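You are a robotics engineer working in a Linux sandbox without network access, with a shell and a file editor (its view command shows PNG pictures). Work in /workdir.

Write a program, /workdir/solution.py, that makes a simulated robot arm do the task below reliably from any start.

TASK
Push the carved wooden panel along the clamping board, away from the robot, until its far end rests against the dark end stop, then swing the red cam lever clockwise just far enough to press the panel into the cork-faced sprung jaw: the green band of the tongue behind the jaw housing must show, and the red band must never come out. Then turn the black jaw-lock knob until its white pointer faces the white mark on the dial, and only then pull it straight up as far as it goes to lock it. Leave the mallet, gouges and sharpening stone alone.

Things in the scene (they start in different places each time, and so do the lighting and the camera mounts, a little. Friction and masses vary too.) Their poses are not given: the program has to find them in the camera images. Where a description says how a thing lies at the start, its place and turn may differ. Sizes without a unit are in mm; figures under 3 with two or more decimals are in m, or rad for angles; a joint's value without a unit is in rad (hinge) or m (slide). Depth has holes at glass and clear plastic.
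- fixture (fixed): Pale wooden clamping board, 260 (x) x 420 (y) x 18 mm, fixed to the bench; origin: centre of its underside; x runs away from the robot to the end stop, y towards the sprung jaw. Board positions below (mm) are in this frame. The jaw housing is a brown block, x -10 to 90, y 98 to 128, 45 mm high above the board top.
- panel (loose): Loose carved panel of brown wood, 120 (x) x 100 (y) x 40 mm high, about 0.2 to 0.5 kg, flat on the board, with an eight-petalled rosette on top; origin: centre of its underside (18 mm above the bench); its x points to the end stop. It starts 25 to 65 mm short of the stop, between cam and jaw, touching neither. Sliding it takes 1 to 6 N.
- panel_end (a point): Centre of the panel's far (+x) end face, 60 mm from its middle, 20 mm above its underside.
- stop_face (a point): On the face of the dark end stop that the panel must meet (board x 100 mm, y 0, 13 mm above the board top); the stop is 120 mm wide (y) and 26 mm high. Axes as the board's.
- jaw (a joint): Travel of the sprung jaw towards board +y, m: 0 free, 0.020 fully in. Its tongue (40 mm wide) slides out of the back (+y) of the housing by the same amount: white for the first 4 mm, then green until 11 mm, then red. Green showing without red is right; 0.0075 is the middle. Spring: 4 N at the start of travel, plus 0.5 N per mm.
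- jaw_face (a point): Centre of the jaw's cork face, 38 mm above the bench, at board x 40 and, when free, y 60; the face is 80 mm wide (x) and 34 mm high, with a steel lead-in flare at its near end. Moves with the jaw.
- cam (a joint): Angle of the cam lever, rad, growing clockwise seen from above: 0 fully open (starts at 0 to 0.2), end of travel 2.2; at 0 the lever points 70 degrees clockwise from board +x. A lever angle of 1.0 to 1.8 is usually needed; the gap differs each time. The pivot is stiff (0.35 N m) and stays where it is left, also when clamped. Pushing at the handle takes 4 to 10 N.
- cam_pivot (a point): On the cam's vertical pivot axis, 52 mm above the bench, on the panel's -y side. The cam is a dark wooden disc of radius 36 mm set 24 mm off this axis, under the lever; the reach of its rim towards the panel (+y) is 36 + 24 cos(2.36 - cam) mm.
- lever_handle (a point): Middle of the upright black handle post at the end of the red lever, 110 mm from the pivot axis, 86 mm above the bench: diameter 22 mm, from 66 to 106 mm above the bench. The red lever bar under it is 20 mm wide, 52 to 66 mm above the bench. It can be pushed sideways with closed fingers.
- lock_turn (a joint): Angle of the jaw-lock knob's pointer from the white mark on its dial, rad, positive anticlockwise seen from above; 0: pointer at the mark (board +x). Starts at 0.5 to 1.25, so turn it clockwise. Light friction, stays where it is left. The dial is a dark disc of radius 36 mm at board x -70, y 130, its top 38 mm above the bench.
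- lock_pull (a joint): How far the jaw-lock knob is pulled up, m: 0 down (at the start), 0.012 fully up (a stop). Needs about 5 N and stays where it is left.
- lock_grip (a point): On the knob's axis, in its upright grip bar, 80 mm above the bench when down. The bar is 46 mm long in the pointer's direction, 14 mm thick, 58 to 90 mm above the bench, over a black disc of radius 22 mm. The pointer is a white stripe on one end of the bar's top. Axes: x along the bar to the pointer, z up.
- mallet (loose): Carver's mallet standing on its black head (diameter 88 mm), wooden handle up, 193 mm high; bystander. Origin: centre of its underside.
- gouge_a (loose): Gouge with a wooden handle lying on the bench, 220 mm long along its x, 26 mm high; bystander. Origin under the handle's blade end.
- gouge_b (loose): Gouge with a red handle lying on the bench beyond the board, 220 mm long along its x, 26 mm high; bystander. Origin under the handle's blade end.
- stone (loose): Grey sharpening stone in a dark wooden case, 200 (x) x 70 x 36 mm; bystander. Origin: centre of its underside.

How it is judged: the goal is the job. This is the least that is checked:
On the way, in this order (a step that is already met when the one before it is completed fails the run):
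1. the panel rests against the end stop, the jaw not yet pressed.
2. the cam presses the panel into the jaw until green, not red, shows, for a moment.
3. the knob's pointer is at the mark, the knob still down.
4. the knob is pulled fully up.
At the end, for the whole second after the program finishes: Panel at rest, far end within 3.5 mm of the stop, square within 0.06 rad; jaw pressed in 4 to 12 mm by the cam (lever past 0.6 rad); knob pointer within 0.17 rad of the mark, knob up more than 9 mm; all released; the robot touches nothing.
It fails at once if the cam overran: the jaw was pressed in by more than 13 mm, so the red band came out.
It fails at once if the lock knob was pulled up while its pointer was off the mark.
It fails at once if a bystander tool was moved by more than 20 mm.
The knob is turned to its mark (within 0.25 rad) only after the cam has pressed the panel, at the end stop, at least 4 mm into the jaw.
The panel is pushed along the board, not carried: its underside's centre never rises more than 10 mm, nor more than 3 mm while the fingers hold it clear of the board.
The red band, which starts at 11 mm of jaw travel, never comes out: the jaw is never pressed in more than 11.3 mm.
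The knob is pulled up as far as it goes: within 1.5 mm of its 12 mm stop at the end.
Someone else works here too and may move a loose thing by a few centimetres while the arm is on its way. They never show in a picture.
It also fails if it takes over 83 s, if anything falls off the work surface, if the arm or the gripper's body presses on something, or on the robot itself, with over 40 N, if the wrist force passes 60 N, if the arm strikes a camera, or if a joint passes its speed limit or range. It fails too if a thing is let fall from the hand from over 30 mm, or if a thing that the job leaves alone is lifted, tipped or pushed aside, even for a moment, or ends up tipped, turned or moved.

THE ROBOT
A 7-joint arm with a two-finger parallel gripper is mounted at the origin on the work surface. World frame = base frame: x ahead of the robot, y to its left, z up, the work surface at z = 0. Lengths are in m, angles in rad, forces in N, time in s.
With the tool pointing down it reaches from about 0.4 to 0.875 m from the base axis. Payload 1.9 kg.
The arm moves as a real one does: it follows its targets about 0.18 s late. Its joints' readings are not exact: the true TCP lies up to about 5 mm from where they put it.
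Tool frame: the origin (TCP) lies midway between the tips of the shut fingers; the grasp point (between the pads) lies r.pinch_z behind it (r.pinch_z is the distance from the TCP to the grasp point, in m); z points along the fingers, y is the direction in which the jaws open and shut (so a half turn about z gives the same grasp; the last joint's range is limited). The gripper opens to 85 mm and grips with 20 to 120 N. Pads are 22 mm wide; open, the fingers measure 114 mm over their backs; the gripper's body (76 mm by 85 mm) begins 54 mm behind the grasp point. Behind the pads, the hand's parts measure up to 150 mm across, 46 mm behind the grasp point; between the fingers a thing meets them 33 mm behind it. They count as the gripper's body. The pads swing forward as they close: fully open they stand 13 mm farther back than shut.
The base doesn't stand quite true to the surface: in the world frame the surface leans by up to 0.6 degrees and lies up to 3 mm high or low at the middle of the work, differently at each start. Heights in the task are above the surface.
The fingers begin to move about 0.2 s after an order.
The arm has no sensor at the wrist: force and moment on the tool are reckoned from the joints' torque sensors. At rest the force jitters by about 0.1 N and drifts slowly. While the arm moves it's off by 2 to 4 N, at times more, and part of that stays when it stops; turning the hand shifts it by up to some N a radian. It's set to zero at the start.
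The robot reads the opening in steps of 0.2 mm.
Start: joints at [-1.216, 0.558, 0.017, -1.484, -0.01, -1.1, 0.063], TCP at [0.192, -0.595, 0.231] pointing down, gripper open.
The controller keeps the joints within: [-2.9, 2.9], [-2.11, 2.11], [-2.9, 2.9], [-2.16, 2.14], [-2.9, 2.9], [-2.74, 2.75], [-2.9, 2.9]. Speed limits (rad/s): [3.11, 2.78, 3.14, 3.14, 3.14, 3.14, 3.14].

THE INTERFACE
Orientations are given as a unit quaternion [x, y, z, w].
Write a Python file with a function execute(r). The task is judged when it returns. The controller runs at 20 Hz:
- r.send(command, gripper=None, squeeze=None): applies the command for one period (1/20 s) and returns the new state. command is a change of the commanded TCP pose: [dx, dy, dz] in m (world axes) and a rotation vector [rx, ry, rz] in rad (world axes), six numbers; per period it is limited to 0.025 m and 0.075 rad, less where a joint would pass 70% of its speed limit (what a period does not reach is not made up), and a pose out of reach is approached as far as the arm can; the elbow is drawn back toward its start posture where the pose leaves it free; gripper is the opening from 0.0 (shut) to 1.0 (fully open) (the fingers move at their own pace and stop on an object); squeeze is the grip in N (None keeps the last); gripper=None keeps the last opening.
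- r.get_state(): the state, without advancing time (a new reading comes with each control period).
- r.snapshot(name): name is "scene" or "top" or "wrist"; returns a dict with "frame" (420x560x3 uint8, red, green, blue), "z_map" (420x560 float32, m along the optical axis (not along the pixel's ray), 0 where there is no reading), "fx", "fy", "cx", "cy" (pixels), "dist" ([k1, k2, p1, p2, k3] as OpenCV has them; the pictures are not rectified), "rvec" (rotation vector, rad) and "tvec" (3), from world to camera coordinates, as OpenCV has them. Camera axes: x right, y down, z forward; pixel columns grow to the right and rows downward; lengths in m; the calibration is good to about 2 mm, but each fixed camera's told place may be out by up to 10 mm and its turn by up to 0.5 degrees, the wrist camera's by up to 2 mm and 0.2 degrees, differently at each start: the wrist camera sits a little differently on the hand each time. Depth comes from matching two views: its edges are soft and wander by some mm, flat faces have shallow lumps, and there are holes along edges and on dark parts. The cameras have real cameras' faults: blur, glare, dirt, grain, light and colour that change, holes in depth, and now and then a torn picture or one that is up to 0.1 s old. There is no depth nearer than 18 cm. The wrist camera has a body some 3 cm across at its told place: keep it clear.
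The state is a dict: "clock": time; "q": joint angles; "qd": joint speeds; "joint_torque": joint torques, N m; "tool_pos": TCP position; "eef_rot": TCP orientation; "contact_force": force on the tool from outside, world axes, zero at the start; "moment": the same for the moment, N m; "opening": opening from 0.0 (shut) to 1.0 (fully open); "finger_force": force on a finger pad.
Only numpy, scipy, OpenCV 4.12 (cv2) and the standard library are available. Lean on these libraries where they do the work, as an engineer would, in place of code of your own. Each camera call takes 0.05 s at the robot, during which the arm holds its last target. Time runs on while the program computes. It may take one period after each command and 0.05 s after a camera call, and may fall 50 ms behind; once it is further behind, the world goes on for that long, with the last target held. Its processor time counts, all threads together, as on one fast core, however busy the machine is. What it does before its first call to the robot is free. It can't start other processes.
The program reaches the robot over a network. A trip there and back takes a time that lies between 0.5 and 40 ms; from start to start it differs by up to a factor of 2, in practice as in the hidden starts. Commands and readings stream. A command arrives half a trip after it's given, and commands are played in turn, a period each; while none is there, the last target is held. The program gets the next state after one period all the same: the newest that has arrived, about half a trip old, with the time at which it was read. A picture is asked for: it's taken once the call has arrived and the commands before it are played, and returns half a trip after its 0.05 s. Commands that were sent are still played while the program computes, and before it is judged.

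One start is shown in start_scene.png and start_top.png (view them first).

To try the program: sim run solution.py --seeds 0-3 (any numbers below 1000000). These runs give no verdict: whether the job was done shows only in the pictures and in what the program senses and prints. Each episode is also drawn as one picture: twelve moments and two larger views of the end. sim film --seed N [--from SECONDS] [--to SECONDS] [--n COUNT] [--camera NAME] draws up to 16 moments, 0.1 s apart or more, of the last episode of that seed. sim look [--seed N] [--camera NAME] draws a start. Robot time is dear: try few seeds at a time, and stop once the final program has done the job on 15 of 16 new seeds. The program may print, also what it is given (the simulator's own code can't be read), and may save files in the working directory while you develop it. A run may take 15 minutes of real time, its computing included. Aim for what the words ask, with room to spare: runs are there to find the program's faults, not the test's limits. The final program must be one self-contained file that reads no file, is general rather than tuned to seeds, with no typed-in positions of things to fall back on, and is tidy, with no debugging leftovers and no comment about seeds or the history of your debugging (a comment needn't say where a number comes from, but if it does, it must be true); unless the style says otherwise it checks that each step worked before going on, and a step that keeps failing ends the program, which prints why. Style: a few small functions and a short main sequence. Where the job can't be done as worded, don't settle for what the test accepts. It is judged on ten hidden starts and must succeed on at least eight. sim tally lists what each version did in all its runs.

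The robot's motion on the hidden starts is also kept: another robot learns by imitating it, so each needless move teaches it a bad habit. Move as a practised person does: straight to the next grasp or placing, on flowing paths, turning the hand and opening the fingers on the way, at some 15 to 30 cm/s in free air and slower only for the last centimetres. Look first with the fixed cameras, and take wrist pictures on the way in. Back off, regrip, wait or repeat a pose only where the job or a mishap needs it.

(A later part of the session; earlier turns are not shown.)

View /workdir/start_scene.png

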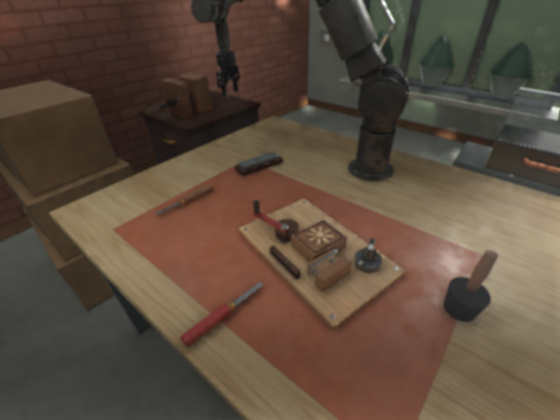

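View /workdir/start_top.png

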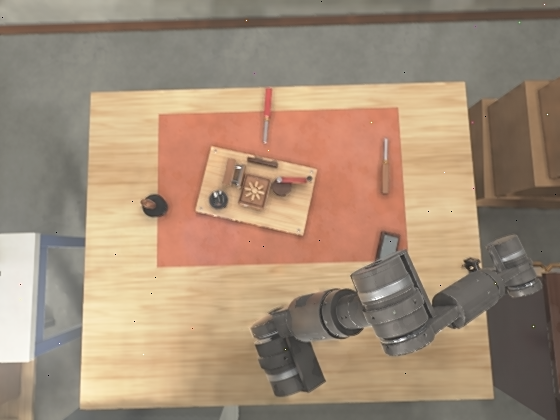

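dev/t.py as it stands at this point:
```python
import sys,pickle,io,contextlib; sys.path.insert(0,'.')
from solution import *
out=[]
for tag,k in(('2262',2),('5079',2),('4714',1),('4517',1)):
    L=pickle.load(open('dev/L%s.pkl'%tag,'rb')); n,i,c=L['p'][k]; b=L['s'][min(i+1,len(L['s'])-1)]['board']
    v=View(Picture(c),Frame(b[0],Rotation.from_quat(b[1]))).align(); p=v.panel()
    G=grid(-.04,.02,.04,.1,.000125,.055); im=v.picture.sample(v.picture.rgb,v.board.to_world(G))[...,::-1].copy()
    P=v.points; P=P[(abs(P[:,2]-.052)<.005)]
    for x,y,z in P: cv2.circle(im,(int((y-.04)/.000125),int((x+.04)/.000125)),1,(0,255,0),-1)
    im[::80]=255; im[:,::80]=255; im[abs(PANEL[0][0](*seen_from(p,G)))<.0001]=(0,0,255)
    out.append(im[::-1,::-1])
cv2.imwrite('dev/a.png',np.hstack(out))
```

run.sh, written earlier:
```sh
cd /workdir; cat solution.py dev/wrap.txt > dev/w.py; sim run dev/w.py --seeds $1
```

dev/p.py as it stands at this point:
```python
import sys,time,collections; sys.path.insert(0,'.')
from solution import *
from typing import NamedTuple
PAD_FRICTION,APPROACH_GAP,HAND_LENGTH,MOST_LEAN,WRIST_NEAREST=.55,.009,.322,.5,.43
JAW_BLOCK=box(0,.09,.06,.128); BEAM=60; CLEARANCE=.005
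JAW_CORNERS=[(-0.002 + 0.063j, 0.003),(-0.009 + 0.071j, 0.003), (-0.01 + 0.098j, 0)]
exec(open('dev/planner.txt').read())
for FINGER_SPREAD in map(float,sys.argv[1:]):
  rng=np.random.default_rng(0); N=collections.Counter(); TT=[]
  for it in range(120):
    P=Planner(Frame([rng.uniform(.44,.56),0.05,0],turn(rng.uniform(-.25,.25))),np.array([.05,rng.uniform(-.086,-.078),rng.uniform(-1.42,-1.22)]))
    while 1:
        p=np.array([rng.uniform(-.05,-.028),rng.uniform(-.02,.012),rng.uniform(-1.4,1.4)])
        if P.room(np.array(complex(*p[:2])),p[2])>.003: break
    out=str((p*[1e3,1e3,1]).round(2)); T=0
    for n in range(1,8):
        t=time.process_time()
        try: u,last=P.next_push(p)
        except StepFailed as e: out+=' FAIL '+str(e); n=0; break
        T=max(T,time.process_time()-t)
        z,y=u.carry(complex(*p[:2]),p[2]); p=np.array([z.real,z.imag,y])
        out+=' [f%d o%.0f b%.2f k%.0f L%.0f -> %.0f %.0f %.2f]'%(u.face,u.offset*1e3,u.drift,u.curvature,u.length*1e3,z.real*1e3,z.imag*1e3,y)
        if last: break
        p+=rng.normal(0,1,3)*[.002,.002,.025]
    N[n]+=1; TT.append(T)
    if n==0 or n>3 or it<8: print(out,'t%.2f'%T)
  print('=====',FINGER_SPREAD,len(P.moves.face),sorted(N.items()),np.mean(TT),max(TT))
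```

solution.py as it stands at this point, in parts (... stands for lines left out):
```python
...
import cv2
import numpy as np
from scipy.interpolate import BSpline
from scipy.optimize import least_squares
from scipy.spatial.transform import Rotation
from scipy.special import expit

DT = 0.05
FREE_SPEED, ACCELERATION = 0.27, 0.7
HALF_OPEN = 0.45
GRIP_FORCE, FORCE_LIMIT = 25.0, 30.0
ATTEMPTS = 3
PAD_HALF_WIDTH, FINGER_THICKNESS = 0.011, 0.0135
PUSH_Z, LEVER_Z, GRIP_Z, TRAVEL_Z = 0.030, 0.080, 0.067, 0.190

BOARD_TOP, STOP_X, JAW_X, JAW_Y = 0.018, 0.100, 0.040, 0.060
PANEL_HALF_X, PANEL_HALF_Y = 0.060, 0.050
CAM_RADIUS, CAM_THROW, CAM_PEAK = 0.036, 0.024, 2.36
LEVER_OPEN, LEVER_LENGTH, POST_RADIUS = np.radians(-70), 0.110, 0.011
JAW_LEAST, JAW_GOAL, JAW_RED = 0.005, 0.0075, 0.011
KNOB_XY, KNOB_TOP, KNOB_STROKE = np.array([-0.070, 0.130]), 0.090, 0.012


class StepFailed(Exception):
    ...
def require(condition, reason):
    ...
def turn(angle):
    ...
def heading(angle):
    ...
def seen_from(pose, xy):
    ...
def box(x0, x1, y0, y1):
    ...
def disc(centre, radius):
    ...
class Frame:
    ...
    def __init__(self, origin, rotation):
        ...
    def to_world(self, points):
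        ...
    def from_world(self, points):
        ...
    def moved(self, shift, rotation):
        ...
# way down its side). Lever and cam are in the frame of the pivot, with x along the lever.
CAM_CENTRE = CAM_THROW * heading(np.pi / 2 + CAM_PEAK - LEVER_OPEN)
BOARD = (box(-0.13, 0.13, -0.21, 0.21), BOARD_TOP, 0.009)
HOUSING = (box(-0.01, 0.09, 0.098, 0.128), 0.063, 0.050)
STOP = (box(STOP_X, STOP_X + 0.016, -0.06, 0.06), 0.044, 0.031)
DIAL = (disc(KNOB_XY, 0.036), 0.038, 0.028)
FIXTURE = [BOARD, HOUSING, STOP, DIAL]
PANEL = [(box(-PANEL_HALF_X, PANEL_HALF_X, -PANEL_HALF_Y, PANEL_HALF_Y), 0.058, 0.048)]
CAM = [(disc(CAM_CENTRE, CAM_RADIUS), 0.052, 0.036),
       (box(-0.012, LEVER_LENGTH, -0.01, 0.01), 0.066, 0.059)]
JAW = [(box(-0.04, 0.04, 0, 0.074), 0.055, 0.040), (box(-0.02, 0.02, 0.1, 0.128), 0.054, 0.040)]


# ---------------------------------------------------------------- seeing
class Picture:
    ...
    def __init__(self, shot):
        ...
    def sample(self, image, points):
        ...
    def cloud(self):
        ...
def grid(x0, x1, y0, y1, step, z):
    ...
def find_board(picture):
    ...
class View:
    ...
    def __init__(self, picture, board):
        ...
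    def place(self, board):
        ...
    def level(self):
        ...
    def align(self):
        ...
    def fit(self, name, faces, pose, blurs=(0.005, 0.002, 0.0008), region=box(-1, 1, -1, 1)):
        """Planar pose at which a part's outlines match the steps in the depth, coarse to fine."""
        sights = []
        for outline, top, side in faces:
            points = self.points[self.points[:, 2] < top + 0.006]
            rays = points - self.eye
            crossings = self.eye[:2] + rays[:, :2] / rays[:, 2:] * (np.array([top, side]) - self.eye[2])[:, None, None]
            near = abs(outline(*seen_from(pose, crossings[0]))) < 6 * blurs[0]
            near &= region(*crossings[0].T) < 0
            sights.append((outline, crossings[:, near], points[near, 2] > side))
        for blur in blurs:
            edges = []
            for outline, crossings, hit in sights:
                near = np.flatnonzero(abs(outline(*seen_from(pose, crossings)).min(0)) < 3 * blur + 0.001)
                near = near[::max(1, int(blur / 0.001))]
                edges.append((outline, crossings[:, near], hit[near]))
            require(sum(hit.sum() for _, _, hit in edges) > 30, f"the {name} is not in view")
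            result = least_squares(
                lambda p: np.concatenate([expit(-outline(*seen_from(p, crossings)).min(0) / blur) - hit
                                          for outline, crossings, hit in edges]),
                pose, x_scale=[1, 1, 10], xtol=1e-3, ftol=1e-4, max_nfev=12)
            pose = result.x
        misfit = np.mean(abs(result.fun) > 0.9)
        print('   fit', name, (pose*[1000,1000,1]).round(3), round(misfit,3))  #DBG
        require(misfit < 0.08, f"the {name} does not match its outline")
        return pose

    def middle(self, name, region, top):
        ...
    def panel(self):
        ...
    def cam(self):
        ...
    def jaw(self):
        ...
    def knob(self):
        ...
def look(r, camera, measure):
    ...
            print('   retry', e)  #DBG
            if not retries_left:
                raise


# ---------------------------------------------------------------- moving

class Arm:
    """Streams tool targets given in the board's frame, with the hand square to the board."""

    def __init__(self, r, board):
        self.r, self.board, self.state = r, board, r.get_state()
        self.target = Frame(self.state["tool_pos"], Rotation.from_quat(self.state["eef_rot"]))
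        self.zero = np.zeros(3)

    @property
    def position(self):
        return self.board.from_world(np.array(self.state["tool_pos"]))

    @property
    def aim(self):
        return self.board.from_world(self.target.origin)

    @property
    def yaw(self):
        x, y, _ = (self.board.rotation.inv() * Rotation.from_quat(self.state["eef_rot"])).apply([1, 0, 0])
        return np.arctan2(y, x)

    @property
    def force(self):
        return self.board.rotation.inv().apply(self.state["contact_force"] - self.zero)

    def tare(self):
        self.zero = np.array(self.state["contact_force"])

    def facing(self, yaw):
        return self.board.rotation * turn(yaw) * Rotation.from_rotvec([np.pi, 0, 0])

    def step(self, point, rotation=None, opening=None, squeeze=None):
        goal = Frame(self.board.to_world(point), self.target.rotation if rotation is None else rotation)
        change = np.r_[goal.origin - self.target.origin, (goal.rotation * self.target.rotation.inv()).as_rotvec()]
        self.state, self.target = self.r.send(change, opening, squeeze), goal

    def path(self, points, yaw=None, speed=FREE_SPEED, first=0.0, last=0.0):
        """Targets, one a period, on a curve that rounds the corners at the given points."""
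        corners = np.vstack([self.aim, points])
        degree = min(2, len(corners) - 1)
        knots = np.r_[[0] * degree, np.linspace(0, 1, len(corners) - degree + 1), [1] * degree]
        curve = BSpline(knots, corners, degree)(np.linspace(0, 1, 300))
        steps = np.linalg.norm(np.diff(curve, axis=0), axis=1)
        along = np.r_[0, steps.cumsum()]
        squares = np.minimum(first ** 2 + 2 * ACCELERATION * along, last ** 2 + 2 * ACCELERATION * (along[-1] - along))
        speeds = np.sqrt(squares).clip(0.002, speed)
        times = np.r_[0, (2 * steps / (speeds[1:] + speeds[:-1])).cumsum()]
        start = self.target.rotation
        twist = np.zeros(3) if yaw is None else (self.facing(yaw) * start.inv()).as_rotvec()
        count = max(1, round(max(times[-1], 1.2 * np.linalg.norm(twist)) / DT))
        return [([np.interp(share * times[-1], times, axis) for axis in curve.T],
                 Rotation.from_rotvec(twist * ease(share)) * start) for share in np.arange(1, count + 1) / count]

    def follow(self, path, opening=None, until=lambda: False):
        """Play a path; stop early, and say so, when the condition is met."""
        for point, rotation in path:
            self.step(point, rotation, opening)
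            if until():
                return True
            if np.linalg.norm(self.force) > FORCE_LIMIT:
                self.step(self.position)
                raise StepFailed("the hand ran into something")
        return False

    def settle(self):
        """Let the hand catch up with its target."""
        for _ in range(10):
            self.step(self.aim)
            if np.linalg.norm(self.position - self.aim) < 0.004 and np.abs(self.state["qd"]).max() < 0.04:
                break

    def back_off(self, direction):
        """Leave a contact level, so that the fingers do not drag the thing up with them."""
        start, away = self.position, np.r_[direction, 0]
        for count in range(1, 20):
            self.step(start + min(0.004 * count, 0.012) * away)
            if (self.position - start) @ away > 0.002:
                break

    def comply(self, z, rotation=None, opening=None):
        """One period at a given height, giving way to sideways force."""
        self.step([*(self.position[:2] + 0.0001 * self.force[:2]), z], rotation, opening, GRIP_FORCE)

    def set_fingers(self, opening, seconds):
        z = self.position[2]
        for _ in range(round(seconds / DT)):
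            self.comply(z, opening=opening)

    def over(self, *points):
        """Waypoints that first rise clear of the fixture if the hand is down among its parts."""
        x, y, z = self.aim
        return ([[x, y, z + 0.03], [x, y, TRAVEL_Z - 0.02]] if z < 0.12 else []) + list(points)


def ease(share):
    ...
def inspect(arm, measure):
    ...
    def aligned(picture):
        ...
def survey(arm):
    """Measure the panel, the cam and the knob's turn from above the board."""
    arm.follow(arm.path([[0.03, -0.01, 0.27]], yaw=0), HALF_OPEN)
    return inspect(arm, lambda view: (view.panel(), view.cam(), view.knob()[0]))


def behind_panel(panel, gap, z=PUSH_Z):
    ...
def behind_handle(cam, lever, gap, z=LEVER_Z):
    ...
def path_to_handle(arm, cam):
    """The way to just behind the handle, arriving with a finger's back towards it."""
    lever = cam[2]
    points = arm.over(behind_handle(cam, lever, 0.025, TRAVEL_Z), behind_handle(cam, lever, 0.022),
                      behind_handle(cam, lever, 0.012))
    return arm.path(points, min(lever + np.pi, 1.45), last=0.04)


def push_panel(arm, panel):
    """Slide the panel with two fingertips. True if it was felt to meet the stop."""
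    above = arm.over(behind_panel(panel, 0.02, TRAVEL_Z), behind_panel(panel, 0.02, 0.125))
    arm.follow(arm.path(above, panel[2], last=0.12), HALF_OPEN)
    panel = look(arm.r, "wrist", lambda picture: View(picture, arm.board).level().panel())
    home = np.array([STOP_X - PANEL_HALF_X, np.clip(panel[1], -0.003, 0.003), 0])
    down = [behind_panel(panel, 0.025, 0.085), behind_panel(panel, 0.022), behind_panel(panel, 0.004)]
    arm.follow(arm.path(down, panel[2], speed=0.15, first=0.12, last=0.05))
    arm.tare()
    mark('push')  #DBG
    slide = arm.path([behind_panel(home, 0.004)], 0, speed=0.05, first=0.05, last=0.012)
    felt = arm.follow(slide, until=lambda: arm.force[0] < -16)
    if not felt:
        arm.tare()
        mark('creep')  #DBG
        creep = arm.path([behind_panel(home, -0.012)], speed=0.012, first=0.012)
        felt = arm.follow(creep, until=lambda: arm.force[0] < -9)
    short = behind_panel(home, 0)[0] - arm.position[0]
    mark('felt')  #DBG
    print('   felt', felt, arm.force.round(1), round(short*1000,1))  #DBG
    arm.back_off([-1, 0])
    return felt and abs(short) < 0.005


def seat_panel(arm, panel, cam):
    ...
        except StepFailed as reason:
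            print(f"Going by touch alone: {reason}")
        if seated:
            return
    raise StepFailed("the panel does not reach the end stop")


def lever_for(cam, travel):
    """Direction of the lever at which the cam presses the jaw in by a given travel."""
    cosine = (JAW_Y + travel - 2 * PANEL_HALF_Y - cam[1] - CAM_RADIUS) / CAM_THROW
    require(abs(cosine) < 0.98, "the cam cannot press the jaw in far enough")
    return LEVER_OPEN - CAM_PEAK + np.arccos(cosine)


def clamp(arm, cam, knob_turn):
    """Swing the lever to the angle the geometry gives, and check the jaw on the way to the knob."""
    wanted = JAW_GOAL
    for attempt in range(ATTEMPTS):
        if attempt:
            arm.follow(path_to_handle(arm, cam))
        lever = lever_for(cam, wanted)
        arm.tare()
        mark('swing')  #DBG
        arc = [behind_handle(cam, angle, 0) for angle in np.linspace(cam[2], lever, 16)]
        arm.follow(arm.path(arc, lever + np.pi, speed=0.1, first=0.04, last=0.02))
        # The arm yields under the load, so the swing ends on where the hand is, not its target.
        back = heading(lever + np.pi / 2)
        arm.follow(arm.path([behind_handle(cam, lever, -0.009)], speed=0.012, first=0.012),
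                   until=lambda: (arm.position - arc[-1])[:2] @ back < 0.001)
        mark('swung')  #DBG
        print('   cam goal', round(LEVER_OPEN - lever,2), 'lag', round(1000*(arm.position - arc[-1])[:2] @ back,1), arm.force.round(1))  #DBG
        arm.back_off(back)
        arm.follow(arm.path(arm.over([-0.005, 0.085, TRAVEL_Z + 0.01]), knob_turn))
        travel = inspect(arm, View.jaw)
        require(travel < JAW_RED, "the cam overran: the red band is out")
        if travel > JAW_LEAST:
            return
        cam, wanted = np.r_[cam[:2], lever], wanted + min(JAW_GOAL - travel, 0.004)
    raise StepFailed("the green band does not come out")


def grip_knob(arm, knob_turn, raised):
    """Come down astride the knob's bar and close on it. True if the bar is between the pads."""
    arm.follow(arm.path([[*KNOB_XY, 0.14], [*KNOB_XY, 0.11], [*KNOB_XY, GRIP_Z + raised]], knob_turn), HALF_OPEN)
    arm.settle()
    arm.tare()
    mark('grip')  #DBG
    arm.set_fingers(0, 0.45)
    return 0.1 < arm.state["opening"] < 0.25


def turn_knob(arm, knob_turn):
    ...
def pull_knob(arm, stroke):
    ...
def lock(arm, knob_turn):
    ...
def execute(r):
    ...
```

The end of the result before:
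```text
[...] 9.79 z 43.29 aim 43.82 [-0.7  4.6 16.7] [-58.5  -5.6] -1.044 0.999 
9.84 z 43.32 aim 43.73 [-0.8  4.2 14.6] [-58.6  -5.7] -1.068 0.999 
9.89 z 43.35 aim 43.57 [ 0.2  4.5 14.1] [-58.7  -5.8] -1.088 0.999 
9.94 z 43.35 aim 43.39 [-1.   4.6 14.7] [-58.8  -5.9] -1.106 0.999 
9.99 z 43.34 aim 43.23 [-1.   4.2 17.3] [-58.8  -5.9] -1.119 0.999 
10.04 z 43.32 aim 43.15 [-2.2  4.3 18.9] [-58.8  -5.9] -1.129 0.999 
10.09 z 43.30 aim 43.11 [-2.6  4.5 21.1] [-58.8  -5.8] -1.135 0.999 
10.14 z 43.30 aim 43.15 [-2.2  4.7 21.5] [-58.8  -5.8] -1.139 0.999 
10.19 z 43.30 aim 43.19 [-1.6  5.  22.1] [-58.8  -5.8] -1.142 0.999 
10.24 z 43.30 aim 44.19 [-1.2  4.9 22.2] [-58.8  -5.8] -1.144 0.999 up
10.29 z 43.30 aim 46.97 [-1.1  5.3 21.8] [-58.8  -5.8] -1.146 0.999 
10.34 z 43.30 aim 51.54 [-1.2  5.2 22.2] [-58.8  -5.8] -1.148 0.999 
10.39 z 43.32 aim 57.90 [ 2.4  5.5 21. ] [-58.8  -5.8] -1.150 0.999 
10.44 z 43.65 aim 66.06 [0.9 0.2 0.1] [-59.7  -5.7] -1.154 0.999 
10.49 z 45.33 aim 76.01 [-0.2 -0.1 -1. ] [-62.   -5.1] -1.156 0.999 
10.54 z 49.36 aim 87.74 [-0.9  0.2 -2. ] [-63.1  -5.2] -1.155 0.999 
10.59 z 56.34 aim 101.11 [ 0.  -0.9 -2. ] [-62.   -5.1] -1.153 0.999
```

```bash
cd /workdir; for t in 6539 9392 5436 3597; do python3 - $t <<'E'
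import sys,pickle,numpy as np
from scipy.spatial.transform import Rotation as Ro
np.set_printoptions(suppress=True,linewidth=200)
L=pickle.load(open('dev/L%s.pkl'%sys.argv[1],'rb')); I=dict(L['m']); M={i:n for n,i in L['m']}
s0=L['s'][I['press']+10]; print(sys.argv[1])
for i in range(I['drag']-12,I['up']+14,4):
    s=L['s'][i]; R=Ro.from_quat(s['eef_rot']); B=Ro.from_quat(s['board'][1]); m=R.inv().apply(s['moment']-s0['moment']); F=R.inv().apply(s['contact_force']-s0['contact_force'])
    print('%.2f'%s['clock'],'Ftool',F.round(1),'Mtool',m.round(2),'arm y %.0f'%(1e3*m[0]/F[2]),'normal in tool',(R.inv()*B).apply([0,0,1]).round(4)[:2]*1e3)
E
done
```

```text
6539
6.92 Ftool [-0.7  1.2 -0. ] Mtool [ 0.04  0.03 -0.14] arm y -4573 normal in tool [-1.4  1.1]
7.12 Ftool [ -7.3   0.6 -24.2] Mtool [-0.7  -1.13 -0.06] arm y 29 normal in tool [-0.9  1.3]
7.33 Ftool [ -9.6   0.5 -31.2] Mtool [-0.71 -1.57 -0.04] arm y 23 normal in tool [-0.6  1.3]
7.53 Ftool [-4.3  1.4 -8.9] Mtool [-0.59 -0.52  0.01] arm y 66 normal in tool [0.2 1. ]
7.72 Ftool [-1.8  0.5 -6. ] Mtool [-0.35 -0.19 -0.01] arm y 59 normal in tool [1.  0.3]
7.92 Ftool [-3.8  1.1 -8.4] Mtool [-0.54 -0.51  0.02] arm y 65 normal in tool [ 7.  -1.9]
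8.12 Ftool [  3.9 -11.3 -50.1] Mtool [-0.11  0.9  -0.42] arm y 2 normal in tool [17.  -4.5]
8.32 Ftool [  2.1  -0.6 -12.9] Mtool [-0.24  0.8  -0.36] arm y 18 normal in tool [13.7 -3.1]
8.53 Ftool [ 1.6 -0.8 -7.4] Mtool [-0.15  0.58 -0.22] arm y 21 normal in tool [ 9.1 -1.9]
8.72 Ftool [ 0.1 -1.2 -9.1] Mtool [-0.29  0.3  -0.11] arm y 32 normal in tool [ 9.9 -2.4]
8.93 Ftool [ 0.7  0.5 -0.2] Mtool [-0.08  0.24 -0.11] arm y 361 normal in tool [11.4 -3.9]
9.12 Ftool [ 10.5  -5.6 -42.5] Mtool [-0.81  2.   -0.72] arm y 19 normal in tool [13.1 -3.1]
9.32 Ftool [  6.4  -2.5 -27.8] Mtool [-1.02  1.28 -0.51] arm y 37 normal in tool [14.5 -3.7]
9.53 Ftool [ 2.2  1.6 -7.6] Mtool [-0.37  0.45 -0.32] arm y 49 normal in tool [ 6.1 -1.4]
9.72 Ftool [  3.6   0.9 -16.8] Mtool [-0.84  0.73 -0.44] arm y 50 normal in tool [ 6.9 -1.2]
9.93 Ftool [  6.3   0.8 -24.7] Mtool [-1.29  0.96 -0.48] arm y 52 normal in tool [ 9.8 -2.1]
10.12 Ftool [  5.5   1.3 -19.9] Mtool [-1.01  0.95 -0.5 ] arm y 51 normal in tool [ 8.5 -2. ]
10.32 Ftool [1.  0.6 1.7] Mtool [-0.06  0.02 -0.06] arm y -38 normal in tool [0.4 4.4]
10.53 Ftool [0.7 0.7 1.1] Mtool [-0.03  0.01 -0.09] arm y -22 normal in tool [-6.5  3.5]
10.72 Ftool [0.3 1.  1.7] Mtool [-0.1   0.09 -0.13] arm y -61 normal in tool [-5.2 -0.2]
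9392
6.88 Ftool [1.9 0.3 1.2] Mtool [ 0.19 -0.07 -0.32] arm y 157 normal in tool [1.4 0.1]
7.08 Ftool [ -3.1  -7.3 -30.7] Mtool [ 0.69 -0.86 -0.24] arm y -22 normal in tool [1.2 0.3]
7.28 Ftool [ -4.   -6.8 -28.8] Mtool [ 0.78 -1.1  -0.26] arm y -27 normal in tool [1.6 0.7]
7.48 Ftool [ 1.  0. -1.] Mtool [ 0.1  -0.31 -0.29] arm y -98 normal in tool [3.1 1.1]
7.68 Ftool [  1.6  -1.  -14.3] Mtool [-0.15  0.06 -0.12] arm y 11 normal in tool [3.3 1.4]
7.88 Ftool [-1.4  1.  -1.7] Mtool [ 0.28 -0.17 -0.17] arm y -164 normal in tool [7.2 3.6]
8.08 Ftool [ 11.9  10.7 -49.6] Mtool [0.65 1.75 0.24] arm y -13 normal in tool [16.8 10.1]
8.28 Ftool [  6.6   5.7 -18.4] Mtool [ 0.27  0.56 -0.34] arm y -15 normal in tool [12.4  7.2]
8.48 Ftool [ 4.   2.1 -5.9] Mtool [ 0.07  0.15 -0.29] arm y -12 normal in tool [8.4 4.3]
8.68 Ftool [ 4.2  2.4 -9.4] Mtool [-0.01  0.39 -0.19] arm y 1 normal in tool [7.5 3.7]
8.88 Ftool [  3.2   1.3 -16.8] Mtool [ 0.47  0.27 -0.03] arm y -28 normal in tool [7.2 3.6]
9.08 Ftool [  2.4   2.7 -45. ] Mtool [ 1.22 -0.03  0.07] arm y -27 normal in tool [6.6 4.6]
9.28 Ftool [ 3.2  1.8 -6.4] Mtool [ 0.58  0.27 -0.22] arm y -91 normal in tool [5.2 3.1]
9.48 Ftool [ 2.3  2.5 -7.3] Mtool [ 0.22  0.04 -0.38] arm y -30 normal in tool [2.7 1. ]
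9.68 Ftool [  1.6   0.9 -26.8] Mtool [ 0.75 -0.13  0.04] arm y -28 normal in tool [3.1 2. ]
9.88 Ftool [  1.2   0.6 -20.8] Mtool [0.66 0.06 0.23] arm y -32 normal in tool [3.3 2.5]
10.08 Ftool [  2.1   0.7 -20.7] Mtool [0.81 0.11 0.15] arm y -39 normal in tool [3.3 2.6]
10.28 Ftool [2.4 1.4 1.8] Mtool [ 0.16 -0.05 -0.3 ] arm y 90 normal in tool [ 1.5 -0.8]
10.48 Ftool [1.5 2.  2.4] Mtool [ 0.35  0.11 -0.26] arm y 146 normal in tool [-4.3 -8.5]
10.68 Ftool [0.6 1.1 2.6] Mtool [ 0.38  0.3  -0.05] arm y 145 normal in tool [-2.4 -5.4]
5436
7.22 Ftool [ 0.3 -1.4 -0.8] Mtool [ 0.03 -0.07  0.11] arm y -37 normal in tool [1.4 0.1]
7.42 Ftool [ -1.4  -3.4 -25.1] Mtool [-0.44 -0.47  0.13] arm y 18 normal in tool [1.4 0.4]
7.62 Ftool [ -3.   -1.6 -33.7] Mtool [-0.9  -0.8   0.17] arm y 27 normal in tool [1.9 0.1]
7.83 Ftool [ -0.3  -3.7 -26.8] Mtool [-0.38 -0.32  0.12] arm y 14 normal in tool [2.1 0. ]
8.03 Ftool [  2.3  -5.1 -20.2] Mtool [ 0.06  0.24 -0.07] arm y -3 normal in tool [2.4 0. ]
8.22 Ftool [  6.1  -6.5 -30.8] Mtool [-0.35  0.97 -0.15] arm y 11 normal in tool [ 5.  -0.7]
8.43 Ftool [  5.   -3.8 -21.7] Mtool [-0.26  0.82 -0.01] arm y 12 normal in tool [3.7 0.9]
8.62 Ftool [  2.8  -4.9 -15.5] Mtool [0.11 0.62 0.16] arm y -7 normal in tool [2.  2.1]
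8.82 Ftool [  4.3  -4.8 -18.7] Mtool [0.02 0.8  0.12] arm y -1 normal in tool [2.6 1.7]
9.03 Ftool [  4.1  -4.7 -18.5] Mtool [-0.17  0.81 -0.04] arm y 9 normal in tool [3.1 1.3]
9.22 Ftool [ 2.4 -2.1 -5.7] Mtool [-0.22  0.43  0.02] arm y 39 normal in tool [2.4 0.7]
9.43 Ftool [ 2.5 -5.  -9.5] Mtool [-0.07  0.37  0.07] arm y 7 normal in tool [1.5 0.3]
9.62 Ftool [  0.6  -2.7 -33.5] Mtool [-0.49 -0.07 -0.17] arm y 15 normal in tool [2.9 1.4]
9.82 Ftool [  0.8  -3.8 -16.8] Mtool [-0.09  0.08  0.03] arm y 6 normal in tool [2.7 2.2]
10.03 Ftool [ -0.   -3.4 -15.7] Mtool [ 0.13 -0.03  0.06] arm y -8 normal in tool [2.7 2.9]
10.22 Ftool [  0.2  -0.6 -24.8] Mtool [-0.16 -0.09 -0.17] arm y 7 normal in tool [3.5 2.4]
10.43 Ftool [  0.5  -1.5 -24. ] Mtool [-0.09  0.06 -0.17] arm y 4 normal in tool [3.6 2.3]
10.62 Ftool [-0.4 -0.8  0.6] Mtool [-0.09 -0.03  0.09] arm y -135 normal in tool [1.8 7.2]
10.82 Ftool [-0.5 -2.7  1. ] Mtool [-0.05  0.02  0.15] arm y -55 normal in tool [-3.3 12.5]
11.03 Ftool [-0.1 -2.4  0.4] Mtool [-0.1   0.02  0.17] arm y -226 normal in tool [-4.   8.5]
3597
7.04 Ftool [-0.9 -0.2  0.5] Mtool [ 0.   -0.16 -0.05] arm y 2 normal in tool [1.3 0.1]
7.24 Ftool [ -4.9  -1.8 -26.7] Mtool [ 0.65 -0.9  -0.04] arm y -24 normal in tool [1.3 0.1]
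7.44 Ftool [ -7.2  -0.8 -34.9] Mtool [ 0.39 -1.34 -0.05] arm y -11 normal in tool [ 1.8 -0. ]
7.64 Ftool [ -2.5  -2.5 -26.4] Mtool [ 0.66 -0.48  0.01] arm y -25 normal in tool [ 2.1 -0.1]
7.84 Ftool [  2.6  -4.7 -18.5] Mtool [1.05 0.43 0.05] arm y -57 normal in tool [ 2.3 -0.1]
8.04 Ftool [  5.2  -7.2 -29.3] Mtool [0.58 0.88 0.03] arm y -20 normal in tool [ 5.8 -2. ]
8.24 Ftool [  6.3  -4.7 -19.6] Mtool [0.7  1.12 0.01] arm y -36 normal in tool [ 5.  -0.8]
8.44 Ftool [  3.5  -2.4 -15.5] Mtool [ 0.73  0.66 -0.08] arm y -47 normal in tool [2.8 0.2]
8.64 Ftool [  5.7  -6.  -20.4] Mtool [1.15 1.02 0.07] arm y -56 normal in tool [ 3.8 -0.4]
8.84 Ftool [  6.1  -6.2 -19.8] Mtool [0.98 1.07 0.05] arm y -50 normal in tool [ 4.5 -0.8]
9.04 Ftool [ 1.8 -1.8 -4. ] Mtool [ 0.17  0.29 -0.03] arm y -44 normal in tool [ 4.  -1.1]
9.24 Ftool [-0.5 -0.1  1.6] Mtool [-0.07 -0.06 -0.03] arm y -45 normal in tool [ 1.8 -0.5]
9.44 Ftool [  0.2  -0.3 -30.1] Mtool [ 0.72  0.04 -0.36] arm y -24 normal in tool [2.2 0.7]
9.64 Ftool [ -7.   -3.4 -27. ] Mtool [ 1.78 -1.26 -0.38] arm y -66 normal in tool [0.8 1.5]
9.84 Ftool [ -4.2  -1.5 -14.8] Mtool [ 0.97 -0.7  -0.21] arm y -65 normal in tool [-0.6  3. ]
10.04 Ftool [ -5.1   0.  -19.1] Mtool [ 0.86 -0.89 -0.29] arm y -45 normal in tool [-0.4  3.7]
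10.24 Ftool [ -5.2  -1.1 -22.4] Mtool [ 1.2  -0.93 -0.29] arm y -53 normal in tool [-0.3  3.7]
10.44 Ftool [ 0.  -1.1 -0.3] Mtool [ 0.18 -0.07  0.02] arm y -595 normal in tool [-1.9  5.7]
10.64 Ftool [-1.6 -0.2  2.3] Mtool [-0.06 -0.24 -0.02] arm y -26 normal in tool [-8.4 11.6]
10.84 Ftool [-0.  -1.6  0.4] Mtool [ 0.29 -0.    0.07] arm y 772 normal in tool [-7.7  7.4]
```

```bash
cd /workdir; python3 - <<'E'
s=open('solution.py').read()
def rep(a,b):
    global s
    assert a in s,a
    s=s.replace(a,b)
rep("misfit < 0.08","misfit < 0.11")
rep("HALF_OPEN = 0.45\n","HALF_OPEN = 0.45\n")
rep("PUSH_Z, LEVER_Z, GRIP_Z, TRAVEL_Z = 0.030, 0.080, 0.067, 0.190","PUSH_Z, LEVER_Z, GRIP_Z, TRAVEL_Z = 0.056, 0.099, 0.086, 0.205")
rep("GRIP_FORCE, FORCE_LIMIT = 25.0, 30.0","""GRIP_FORCE, PRESS_FORCE, FORCE_LIMIT = 25.0, 15.0, 30.0
COMPLIANCE = 0.0001  # m/N
SHOULDER_Z, WRIST_NEAREST = 0.30, 0.43  # the elbow folds no further than this from shoulder to wrist
HAND_LENGTH, FLANGE_TO_TIPS = 0.303, 0.165  # wrist to grasp point; where moments are taken to the fingertips""")
a=s.index("class Arm:"); b=s.index("def ease(")
s=s[:a]+'''class Arm:
    """Streams targets for the grasp point, given in the board's frame."""

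    def __init__(self, r, board):
        self.r, self.board, self.state = r, board, r.get_state()
        self.target = self.hand
        self.tare()

    @property
    def hand(self):
        tips = Frame(self.state["tool_pos"], Rotation.from_quat(self.state["eef_rot"]))
        return tips.moved([0, 0, -self.r.pinch_z], Rotation.identity())

    @property
    def position(self):
        return self.board.from_world(self.hand.origin)

    @property
    def aim(self):
        return self.board.from_world(self.target.origin)

    @property
    def yaw(self):
        x, y, _ = (self.board.rotation.inv() * self.hand.rotation).apply([1, 0, 0])
        return np.arctan2(y, x)

    @property
    def force(self):
        return self.board.rotation.inv().apply(self.state["contact_force"] - self.zero[0])

    @property
    def imbalance(self):
        """Moment about the tool's x at the fingertips: nil when both bear the same load."""
        force, moment = self.hand.rotation.inv().apply([self.state["contact_force"], self.state["moment"]] - self.zero)
        return moment[0] + FLANGE_TO_TIPS * force[1]

    def tare(self):
        self.zero = np.array([self.state["contact_force"], self.state["moment"]])

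    def facing(self, yaw, at=None, roll=0.0):
        """The hand square to the board, but leaning along its x if it needs that to reach a point."""
        lean = 0.0
        if at is not None:
            point = self.board.to_world(at)
            lacking = WRIST_NEAREST ** 2 - (point[2] + HAND_LENGTH - SHOULDER_Z) ** 2 - point[:2] @ point[:2]
            outward = point[:2] @ self.board.rotation.apply([*heading(yaw), 0])[:2]
            lean = np.arcsin(min((np.sqrt(outward ** 2 + max(lacking, 0)) - abs(outward)) / HAND_LENGTH, 0.5))
        return self.board.rotation * Rotation.from_euler("ZYX", [yaw, lean, np.pi + roll])

    def step(self, point, rotation=None, opening=None):
        goal = Frame(self.board.to_world(point), self.target.rotation if rotation is None else rotation)
        tips = [0, 0, self.r.pinch_z]
        change = np.r_[goal.to_world(tips) - self.target.to_world(tips),
                       (goal.rotation * self.target.rotation.inv()).as_rotvec()]
        self.state, self.target = self.r.send(change, opening, GRIP_FORCE), goal

    def path(self, points, facing=None, speed=FREE_SPEED, first=0.0, last=0.0):
        """Targets, one a period, on a curve that rounds the corners at the given points."""
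        corners = np.vstack([self.aim, points])
        degree = min(2, len(corners) - 1)
        knots = np.r_[[0] * degree, np.linspace(0, 1, len(corners) - degree + 1), [1] * degree]
        curve = BSpline(knots, corners, degree)(np.linspace(0, 1, 300))
        steps = np.linalg.norm(np.diff(curve, axis=0), axis=1)
        along = np.r_[0, steps.cumsum()]
        squares = np.minimum(first ** 2 + 2 * ACCELERATION * along, last ** 2 + 2 * ACCELERATION * (along[-1] - along))
        speeds = np.sqrt(squares).clip(0.002, speed)
        times = np.r_[0, (2 * steps / (speeds[1:] + speeds[:-1])).cumsum()]
        start = self.target.rotation
        twist = np.zeros(3) if facing is None else (facing * start.inv()).as_rotvec()
        count = max(1, round(max(times[-1], 1.2 * np.linalg.norm(twist)) / DT))
        return [([np.interp(share * times[-1], times, axis) for axis in curve.T],
                 Rotation.from_rotvec(twist * ease(share)) * start) for share in np.arange(1, count + 1) / count]

'''+s[s.index("    def follow(self"):b]+s[b:]
rep("self.position[:2] + 0.0001 * self.force[:2]), z], rotation, opening, GRIP_FORCE)","self.position[:2] + COMPLIANCE * self.force[:2]), z], rotation, opening)")
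rep('''    def set_fingers(''','''    def press(self, xy, rotation):
        """One period at a given place, bearing down with PRESS_FORCE."""
        self.step([*xy, self.position[2] + COMPLIANCE * (self.force[2] - PRESS_FORCE)], rotation)

    def set_fingers(''')
rep("if z < 0.12 else","if z < 0.13 else")
rep("arm.path([[0.03, -0.01, 0.27]], yaw=0)","arm.path([[0.03, -0.01, 0.29]], arm.facing(0))")
rep("arm.path(points, min(lever + np.pi, 1.45), last=0.04)","arm.path(points, arm.facing(min(lever + np.pi, 1.45), points[-1]), last=0.04)")
a=s.index("def push_panel"); b=s.index("def lever_for")
s=s[:a]+'''def lane(cam):
    """The y of the middle of the gap between cam and jaw, and half its width."""
    rim = cam[1] + turn(cam[2]).apply([*CAM_CENTRE, 0])[1] + CAM_RADIUS
    return (JAW_Y + rim) / 2, (JAW_Y - rim) / 2


def lined_up(panel, cam):
    """Whether a push along the board would take the panel between cam and jaw."""
    middle, half_width = lane(cam)
    extent = np.abs(heading(panel[2])) @ [PANEL_HALF_Y, PANEL_HALF_X]
    return abs(panel[1] - middle) + extent < half_width + (0.006 if panel[0] > -0.025 else 0.001)


def straighten(arm, panel, cam):
    """Twist the panel square with two fingertips on its top, drawing it back so its corners clear."""
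    middle = lane(cam)[0]
    way = BSpline([0] * 4 + [1] * 4, [panel[:2], [-0.072, middle - 0.014], [-0.058, middle - 0.014], [-0.042, middle]], 3)
    nearest, yaw = [*way(0.4), PUSH_Z], panel[2] / 2
    down = arm.over([*panel[:2], 0.16], [*panel[:2], PANEL_TOP + 0.011])
    arm.follow(arm.path(down, arm.facing(yaw, nearest)), 1.0)
    arm.settle()
    arm.tare()
    mark('press')  #DBG
    while arm.force[2] < PRESS_FORCE / 2:
        require(arm.position[2] > PANEL_TOP - 0.004, "the fingers missed the panel's top")
        arm.press(panel[:2], None)
    mark('twist')  #DBG
    count, roll = round((1.0 + 1.5 * abs(panel[2])) / DT), 0.0
    for share in ease(np.minimum(np.arange(1, count + 7) / count, 1)):
        roll = np.clip(roll + 0.0006 * arm.imbalance, -0.02, 0.02)
        arm.press(way(share), arm.facing(yaw - panel[2] * share, nearest, roll))
    mark('up')  #DBG
    return np.r_[way(1), 0]


def look_at_panel(arm, panel):
    """Measure the panel again from above its near end, on the way down to it."""
    point = behind_panel(panel, -0.01, 0.16)
    rising = arm.aim[2] < point[2]
    points = [arm.aim + [0, 0, 0.06], point] if rising and arm.aim[1] > -0.1 else arm.over(point)
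    arm.follow(arm.path(points, arm.facing(panel[2], point), last=0 if rising else 0.12), HALF_OPEN)
    return look(arm.r, "wrist", lambda picture: View(picture, arm.board).level().panel())


def push_panel(arm, panel, cam):
    """Slide the panel with two fingertips. True if it was felt to meet the stop."""
    home = np.array([STOP_X - PANEL_HALF_X, lane(cam)[0] + np.clip(panel[1] - lane(cam)[0], -0.002, 0.002), 0])
    start = behind_panel(panel, 0.02)
    down = [behind_panel(panel, 0.025, 0.115), start, behind_panel(panel, 0.004)]
    arm.follow(arm.path(down, arm.facing(panel[2], start), speed=0.16, first=0.08, last=0.05))
    arm.tare()
    mark('push')  #DBG
    slide = arm.path([behind_panel(home, 0.005)], arm.facing(0, start), speed=0.05, first=0.05, last=0.012)
    felt = arm.follow(slide, until=lambda: arm.force[0] < -16)
    if not felt:
        arm.tare()
        mark('creep')  #DBG
        creep = arm.path([behind_panel(home, -0.012)], speed=0.012, first=0.012)
        felt = arm.follow(creep, until=lambda: arm.force[0] < -9)
    short = behind_panel(home, 0)[0] - arm.position[0]
    mark('felt')  #DBG
    print('   felt', felt, arm.force.round(1), round(short*1000,1), 'tilt', np.arccos(-arm.hand.rotation.apply([0,0,1])[2]).round(2))  #DBG
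    arm.back_off([-1, 0])
    return felt and abs(short) < 0.006


def line_up(arm, panel, cam):
    """The panel's pose as seen just before the push, after straightening it if it lies askew."""
    for _ in range(ATTEMPTS + 1):
        if not lined_up(panel, cam):
            panel = straighten(arm, panel, cam)
        panel = look_at_panel(arm, panel)
        if lined_up(panel, cam):
            return panel
    raise StepFailed("the panel cannot be turned square to the board")


def seat_panel(arm, panel, cam):
    """Push the panel home, and check it in a picture taken on the way to the lever."""
    for _ in range(ATTEMPTS):
        panel = line_up(arm, panel, cam)
        seated = push_panel(arm, panel, cam)
        path = iter(path_to_handle(arm, cam))
        arm.follow(path, until=lambda: arm.position[2] > 0.08)
        arm.follow(path, 0, until=lambda: arm.position[2] > 0.17)
        picture = Picture(arm.r.snapshot("wrist"))
        arm.follow(path)
        try:
            panel = View(picture, arm.board).align().panel()
            seated = STOP_X - PANEL_HALF_X - panel[0] < 0.0025 and abs(panel[2]) < 0.05
        except StepFailed as reason:
            print(f"Going by touch alone: {reason}")
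        if seated:
            return
    raise StepFailed("the panel does not reach the end stop")


'''+s[b:]
rep("PANEL_HALF_X, PANEL_HALF_Y = 0.060, 0.050","PANEL_HALF_X, PANEL_HALF_Y, PANEL_TOP = 0.060, 0.050, 0.058")
rep("PANEL_HALF_Y), 0.058, 0.048)]","PANEL_HALF_Y), PANEL_TOP, 0.048)]")
rep("arm.path(arc, lever + np.pi, speed","arm.path(arc, arm.facing(lever + np.pi, arc[-1]), speed")
rep("TRAVEL_Z + 0.01]), knob_turn))","TRAVEL_Z + 0.015]), arm.facing(knob_turn)))")
rep("arm.follow(arm.path([[*KNOB_XY, 0.14], [*KNOB_XY, 0.11], [*KNOB_XY, GRIP_Z + raised]], knob_turn), HALF_OPEN)",
    "down = [[*KNOB_XY, 0.16], [*KNOB_XY, 0.13], [*KNOB_XY, GRIP_Z + raised]]\n    arm.follow(arm.path(down, arm.facing(knob_turn)), HALF_OPEN)")
open('solution.py','w').write(s)
E
cat > dev/t.py <<'E'
import sys; sys.path.insert(0,'.')
from solution import *
from typing import NamedTuple
PAD_FRICTION,FINGER_SPREAD=.55,.021; JAW_BLOCK=box(0,.09,.06,.128); JAW_CORNERS=[(-0.002 + 0.063j, 0.003),(-0.009 + 0.071j, 0.003), (-0.01 + 0.098j, 0)]
exec(open('dev/planner.txt').read())
rng=np.random.default_rng(0); C=[]
while len(C)<400:
    cam=np.array([.05,rng.uniform(-.086,-.078),rng.uniform(-1.42,-1.22)]); P=Planner(Frame([.5,0,0],turn(0)),cam)
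    p=np.array([rng.uniform(-.05,-.028),rng.uniform(-.02,.012),rng.uniform(-1.4,1.4)])
    if P.room(np.array(complex(*p[:2])),p[2])>.004: C.append((P,cam,p))
s=np.linspace(0,1,40)
for a,b,c,d in((-.072,-.014,-.058,-.014),(-.08,-.014,-.055,-.014),(-.085,-.012,-.052,-.01),(-.08,-.008,-.06,-.012),(-.09,-.016,-.05,-.01)):
    R=[];X=[]
    for P,cam,p in C:
        m=lane(cam)[0]; w=BSpline([0]*4+[1]*4,[p[:2],[a,m+b],[c,m+d],[-.042,m]],3)(s); R.append(P.room(w@[1,1j],p[2]*(1-s))[2:].min()); X.append(w[:,0].min())
    print(a,b,c,d,(np.percentile(R,[0,5,25,50])*1e3).round(1),np.mean(X).round(3))
E
python3 dev/t.py
```

```text
-0.072 -0.014 -0.058 -0.014 [-6.7 -5.7 -4.1  2.1] -0.06
-0.08 -0.014 -0.055 -0.014 [-7.2 -5.9 -4.3  2.2] -0.062
-0.085 -0.012 -0.052 -0.01 [-6.6 -5.3 -3.8  1.2] -0.063
-0.08 -0.008 -0.06 -0.012 [-5.8 -4.7 -2.9  1.8] -0.064
-0.09 -0.016 -0.05 -0.01 [-6.9 -5.5 -4.1  1.4] -0.065
```

```bash
cd /workdir; cat >> dev/t.py <<'E'
from scipy.optimize import minimize
C=C[:120]
def rooms(q,ex,lead):
    a,b,c,d=q/1000; R=[];W=[]
    for P,cam,p in C:
        m=lane(cam)[0]; w=BSpline([0]*4+[1]*4,[p[:2],[a,m+b],[c,m+d],[ex,m]],3)(s); r=P.room(w@[1,1j],p[2]*(1-np.minimum(s*lead,1)))[2:]; R.append(r.min()); W.append((r.argmin(),w[:,0].min()))
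    return np.array(R)*1e3,np.array(W)
for ex,lead in((-.042,1),(-.042,1.25),(-.055,1),(-.06,1),(-.055,1.15)):
    f=lambda q:(lambda R,W:np.mean(np.maximum(5-R,0)**2)-150*W[:,1].mean())(*rooms(q,ex,lead))
    q=minimize(f,[-70,-12,-65,-10],method='Nelder-Mead',options=dict(maxfev=90,initial_simplex=np.array([-70,-12,-65,-10])+np.vstack([np.zeros(4),-8*np.eye(4)]))).x
    R,W=rooms(q,ex,lead); print(ex,lead,q.round(),np.percentile(R,[0,5,25,50]).round(1),W.mean(0))
E
python3 dev/t.py | tail -5
```

```text
-0.042 1 [ -75.  -14. -109.    2.] [-0.9  1.5  3.4  4.3] [28.96666667 -0.08046631]
-0.042 1.25 [-67. -15. -83.   5.] [-1.4  2.3  4.5  5.3] [21.55833333 -0.06688221]
-0.055 1 [-41.  -9. -87.   0.] [-0.4  2.3  3.6  4.3] [25.94166667 -0.06639059]
-0.06 1 [-80. -14. -70.  -2.] [-0.9  2.5  4.   4.8] [26.55833333 -0.0687896 ]
-0.055 1.15 [-72. -15. -71.   4.] [-1.4  2.2  4.2  4.9] [23.825     -0.0661124]
```

```bash
cd /workdir; python3 - <<'E'
s=open('solution.py').read()
def rep(a,b):
    global s
    assert a in s,a
    s=s.replace(a,b)
rep("[-0.072, middle - 0.014], [-0.058, middle - 0.014]","[-0.068, middle - 0.015], [-0.084, middle + 0.004]")
rep("way(0.4)","way(0.5)")
rep("yaw - panel[2] * share","yaw - panel[2] * min(1.2 * share, 1)")
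rep("(1.0 + 1.5 * abs(panel[2]))","(1.2 + 1.6 * abs(panel[2]))")
open('solution.py','w').write(s)
E
sh dev/run.sh 9,10,12,16 > dev/o.txt; grep -v -e printed -e drawn -e "fit board" dev/o.txt
```

```text
seed 9: ran (11.58 s, 0.05 s of it while the program computed)
  peaks (forces smoothed over 0.04 s; joint_speed as a share of its limit): {'wrist_N': 49.38, 'joint_speed': 0.23}
       fit panel [-38.413 -19.597   1.116] 0.002
       fit cam [ 50.228 -78.752  -1.227] 0.006
    Stopped: the hand ran into something.
       log 6539
seed 10: ran (9.91 s, 0.07 s of it while the program computed)
  peaks (forces smoothed over 0.04 s; joint_speed as a share of its limit): {'wrist_N': 60.02, 'joint_speed': 0.22}
       fit panel [-33.206   5.125  -0.932] 0.002
       fit cam [ 50.304 -84.216  -1.313] 0.005
    Stopped: the hand ran into something.
       log 9392
seed 12: stopped at 16.85 s: the force at the wrist passed 60 N (16.85 s, 0.07 s of it while the program computed)
  peaks (forces smoothed over 0.04 s; joint_speed as a share of its limit): {'wrist_N': 60.04, 'joint_speed': 0.25}
       fit panel [-45.196  -9.57    1.234] 0.002
       fit cam [ 50.177 -84.05   -1.244] 0.014
       fit panel [-56.8     3.382   0.198] 0.015
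seed 16: ran (16.62 s, 0.07 s of it while the program computed)
  peaks (forces smoothed over 0.04 s; joint_speed as a share of its limit): {'wrist_N': 62.43, 'joint_speed': 0.21}
       fit panel [-34.734 -13.423   1.016] 0.001
       fit cam [ 50.203 -85.994  -1.252] 0.006
       fit panel [-43.945 -10.024   0.141] 0.0
    Stopped: the hand ran into something.
       log 1411
4 run
```

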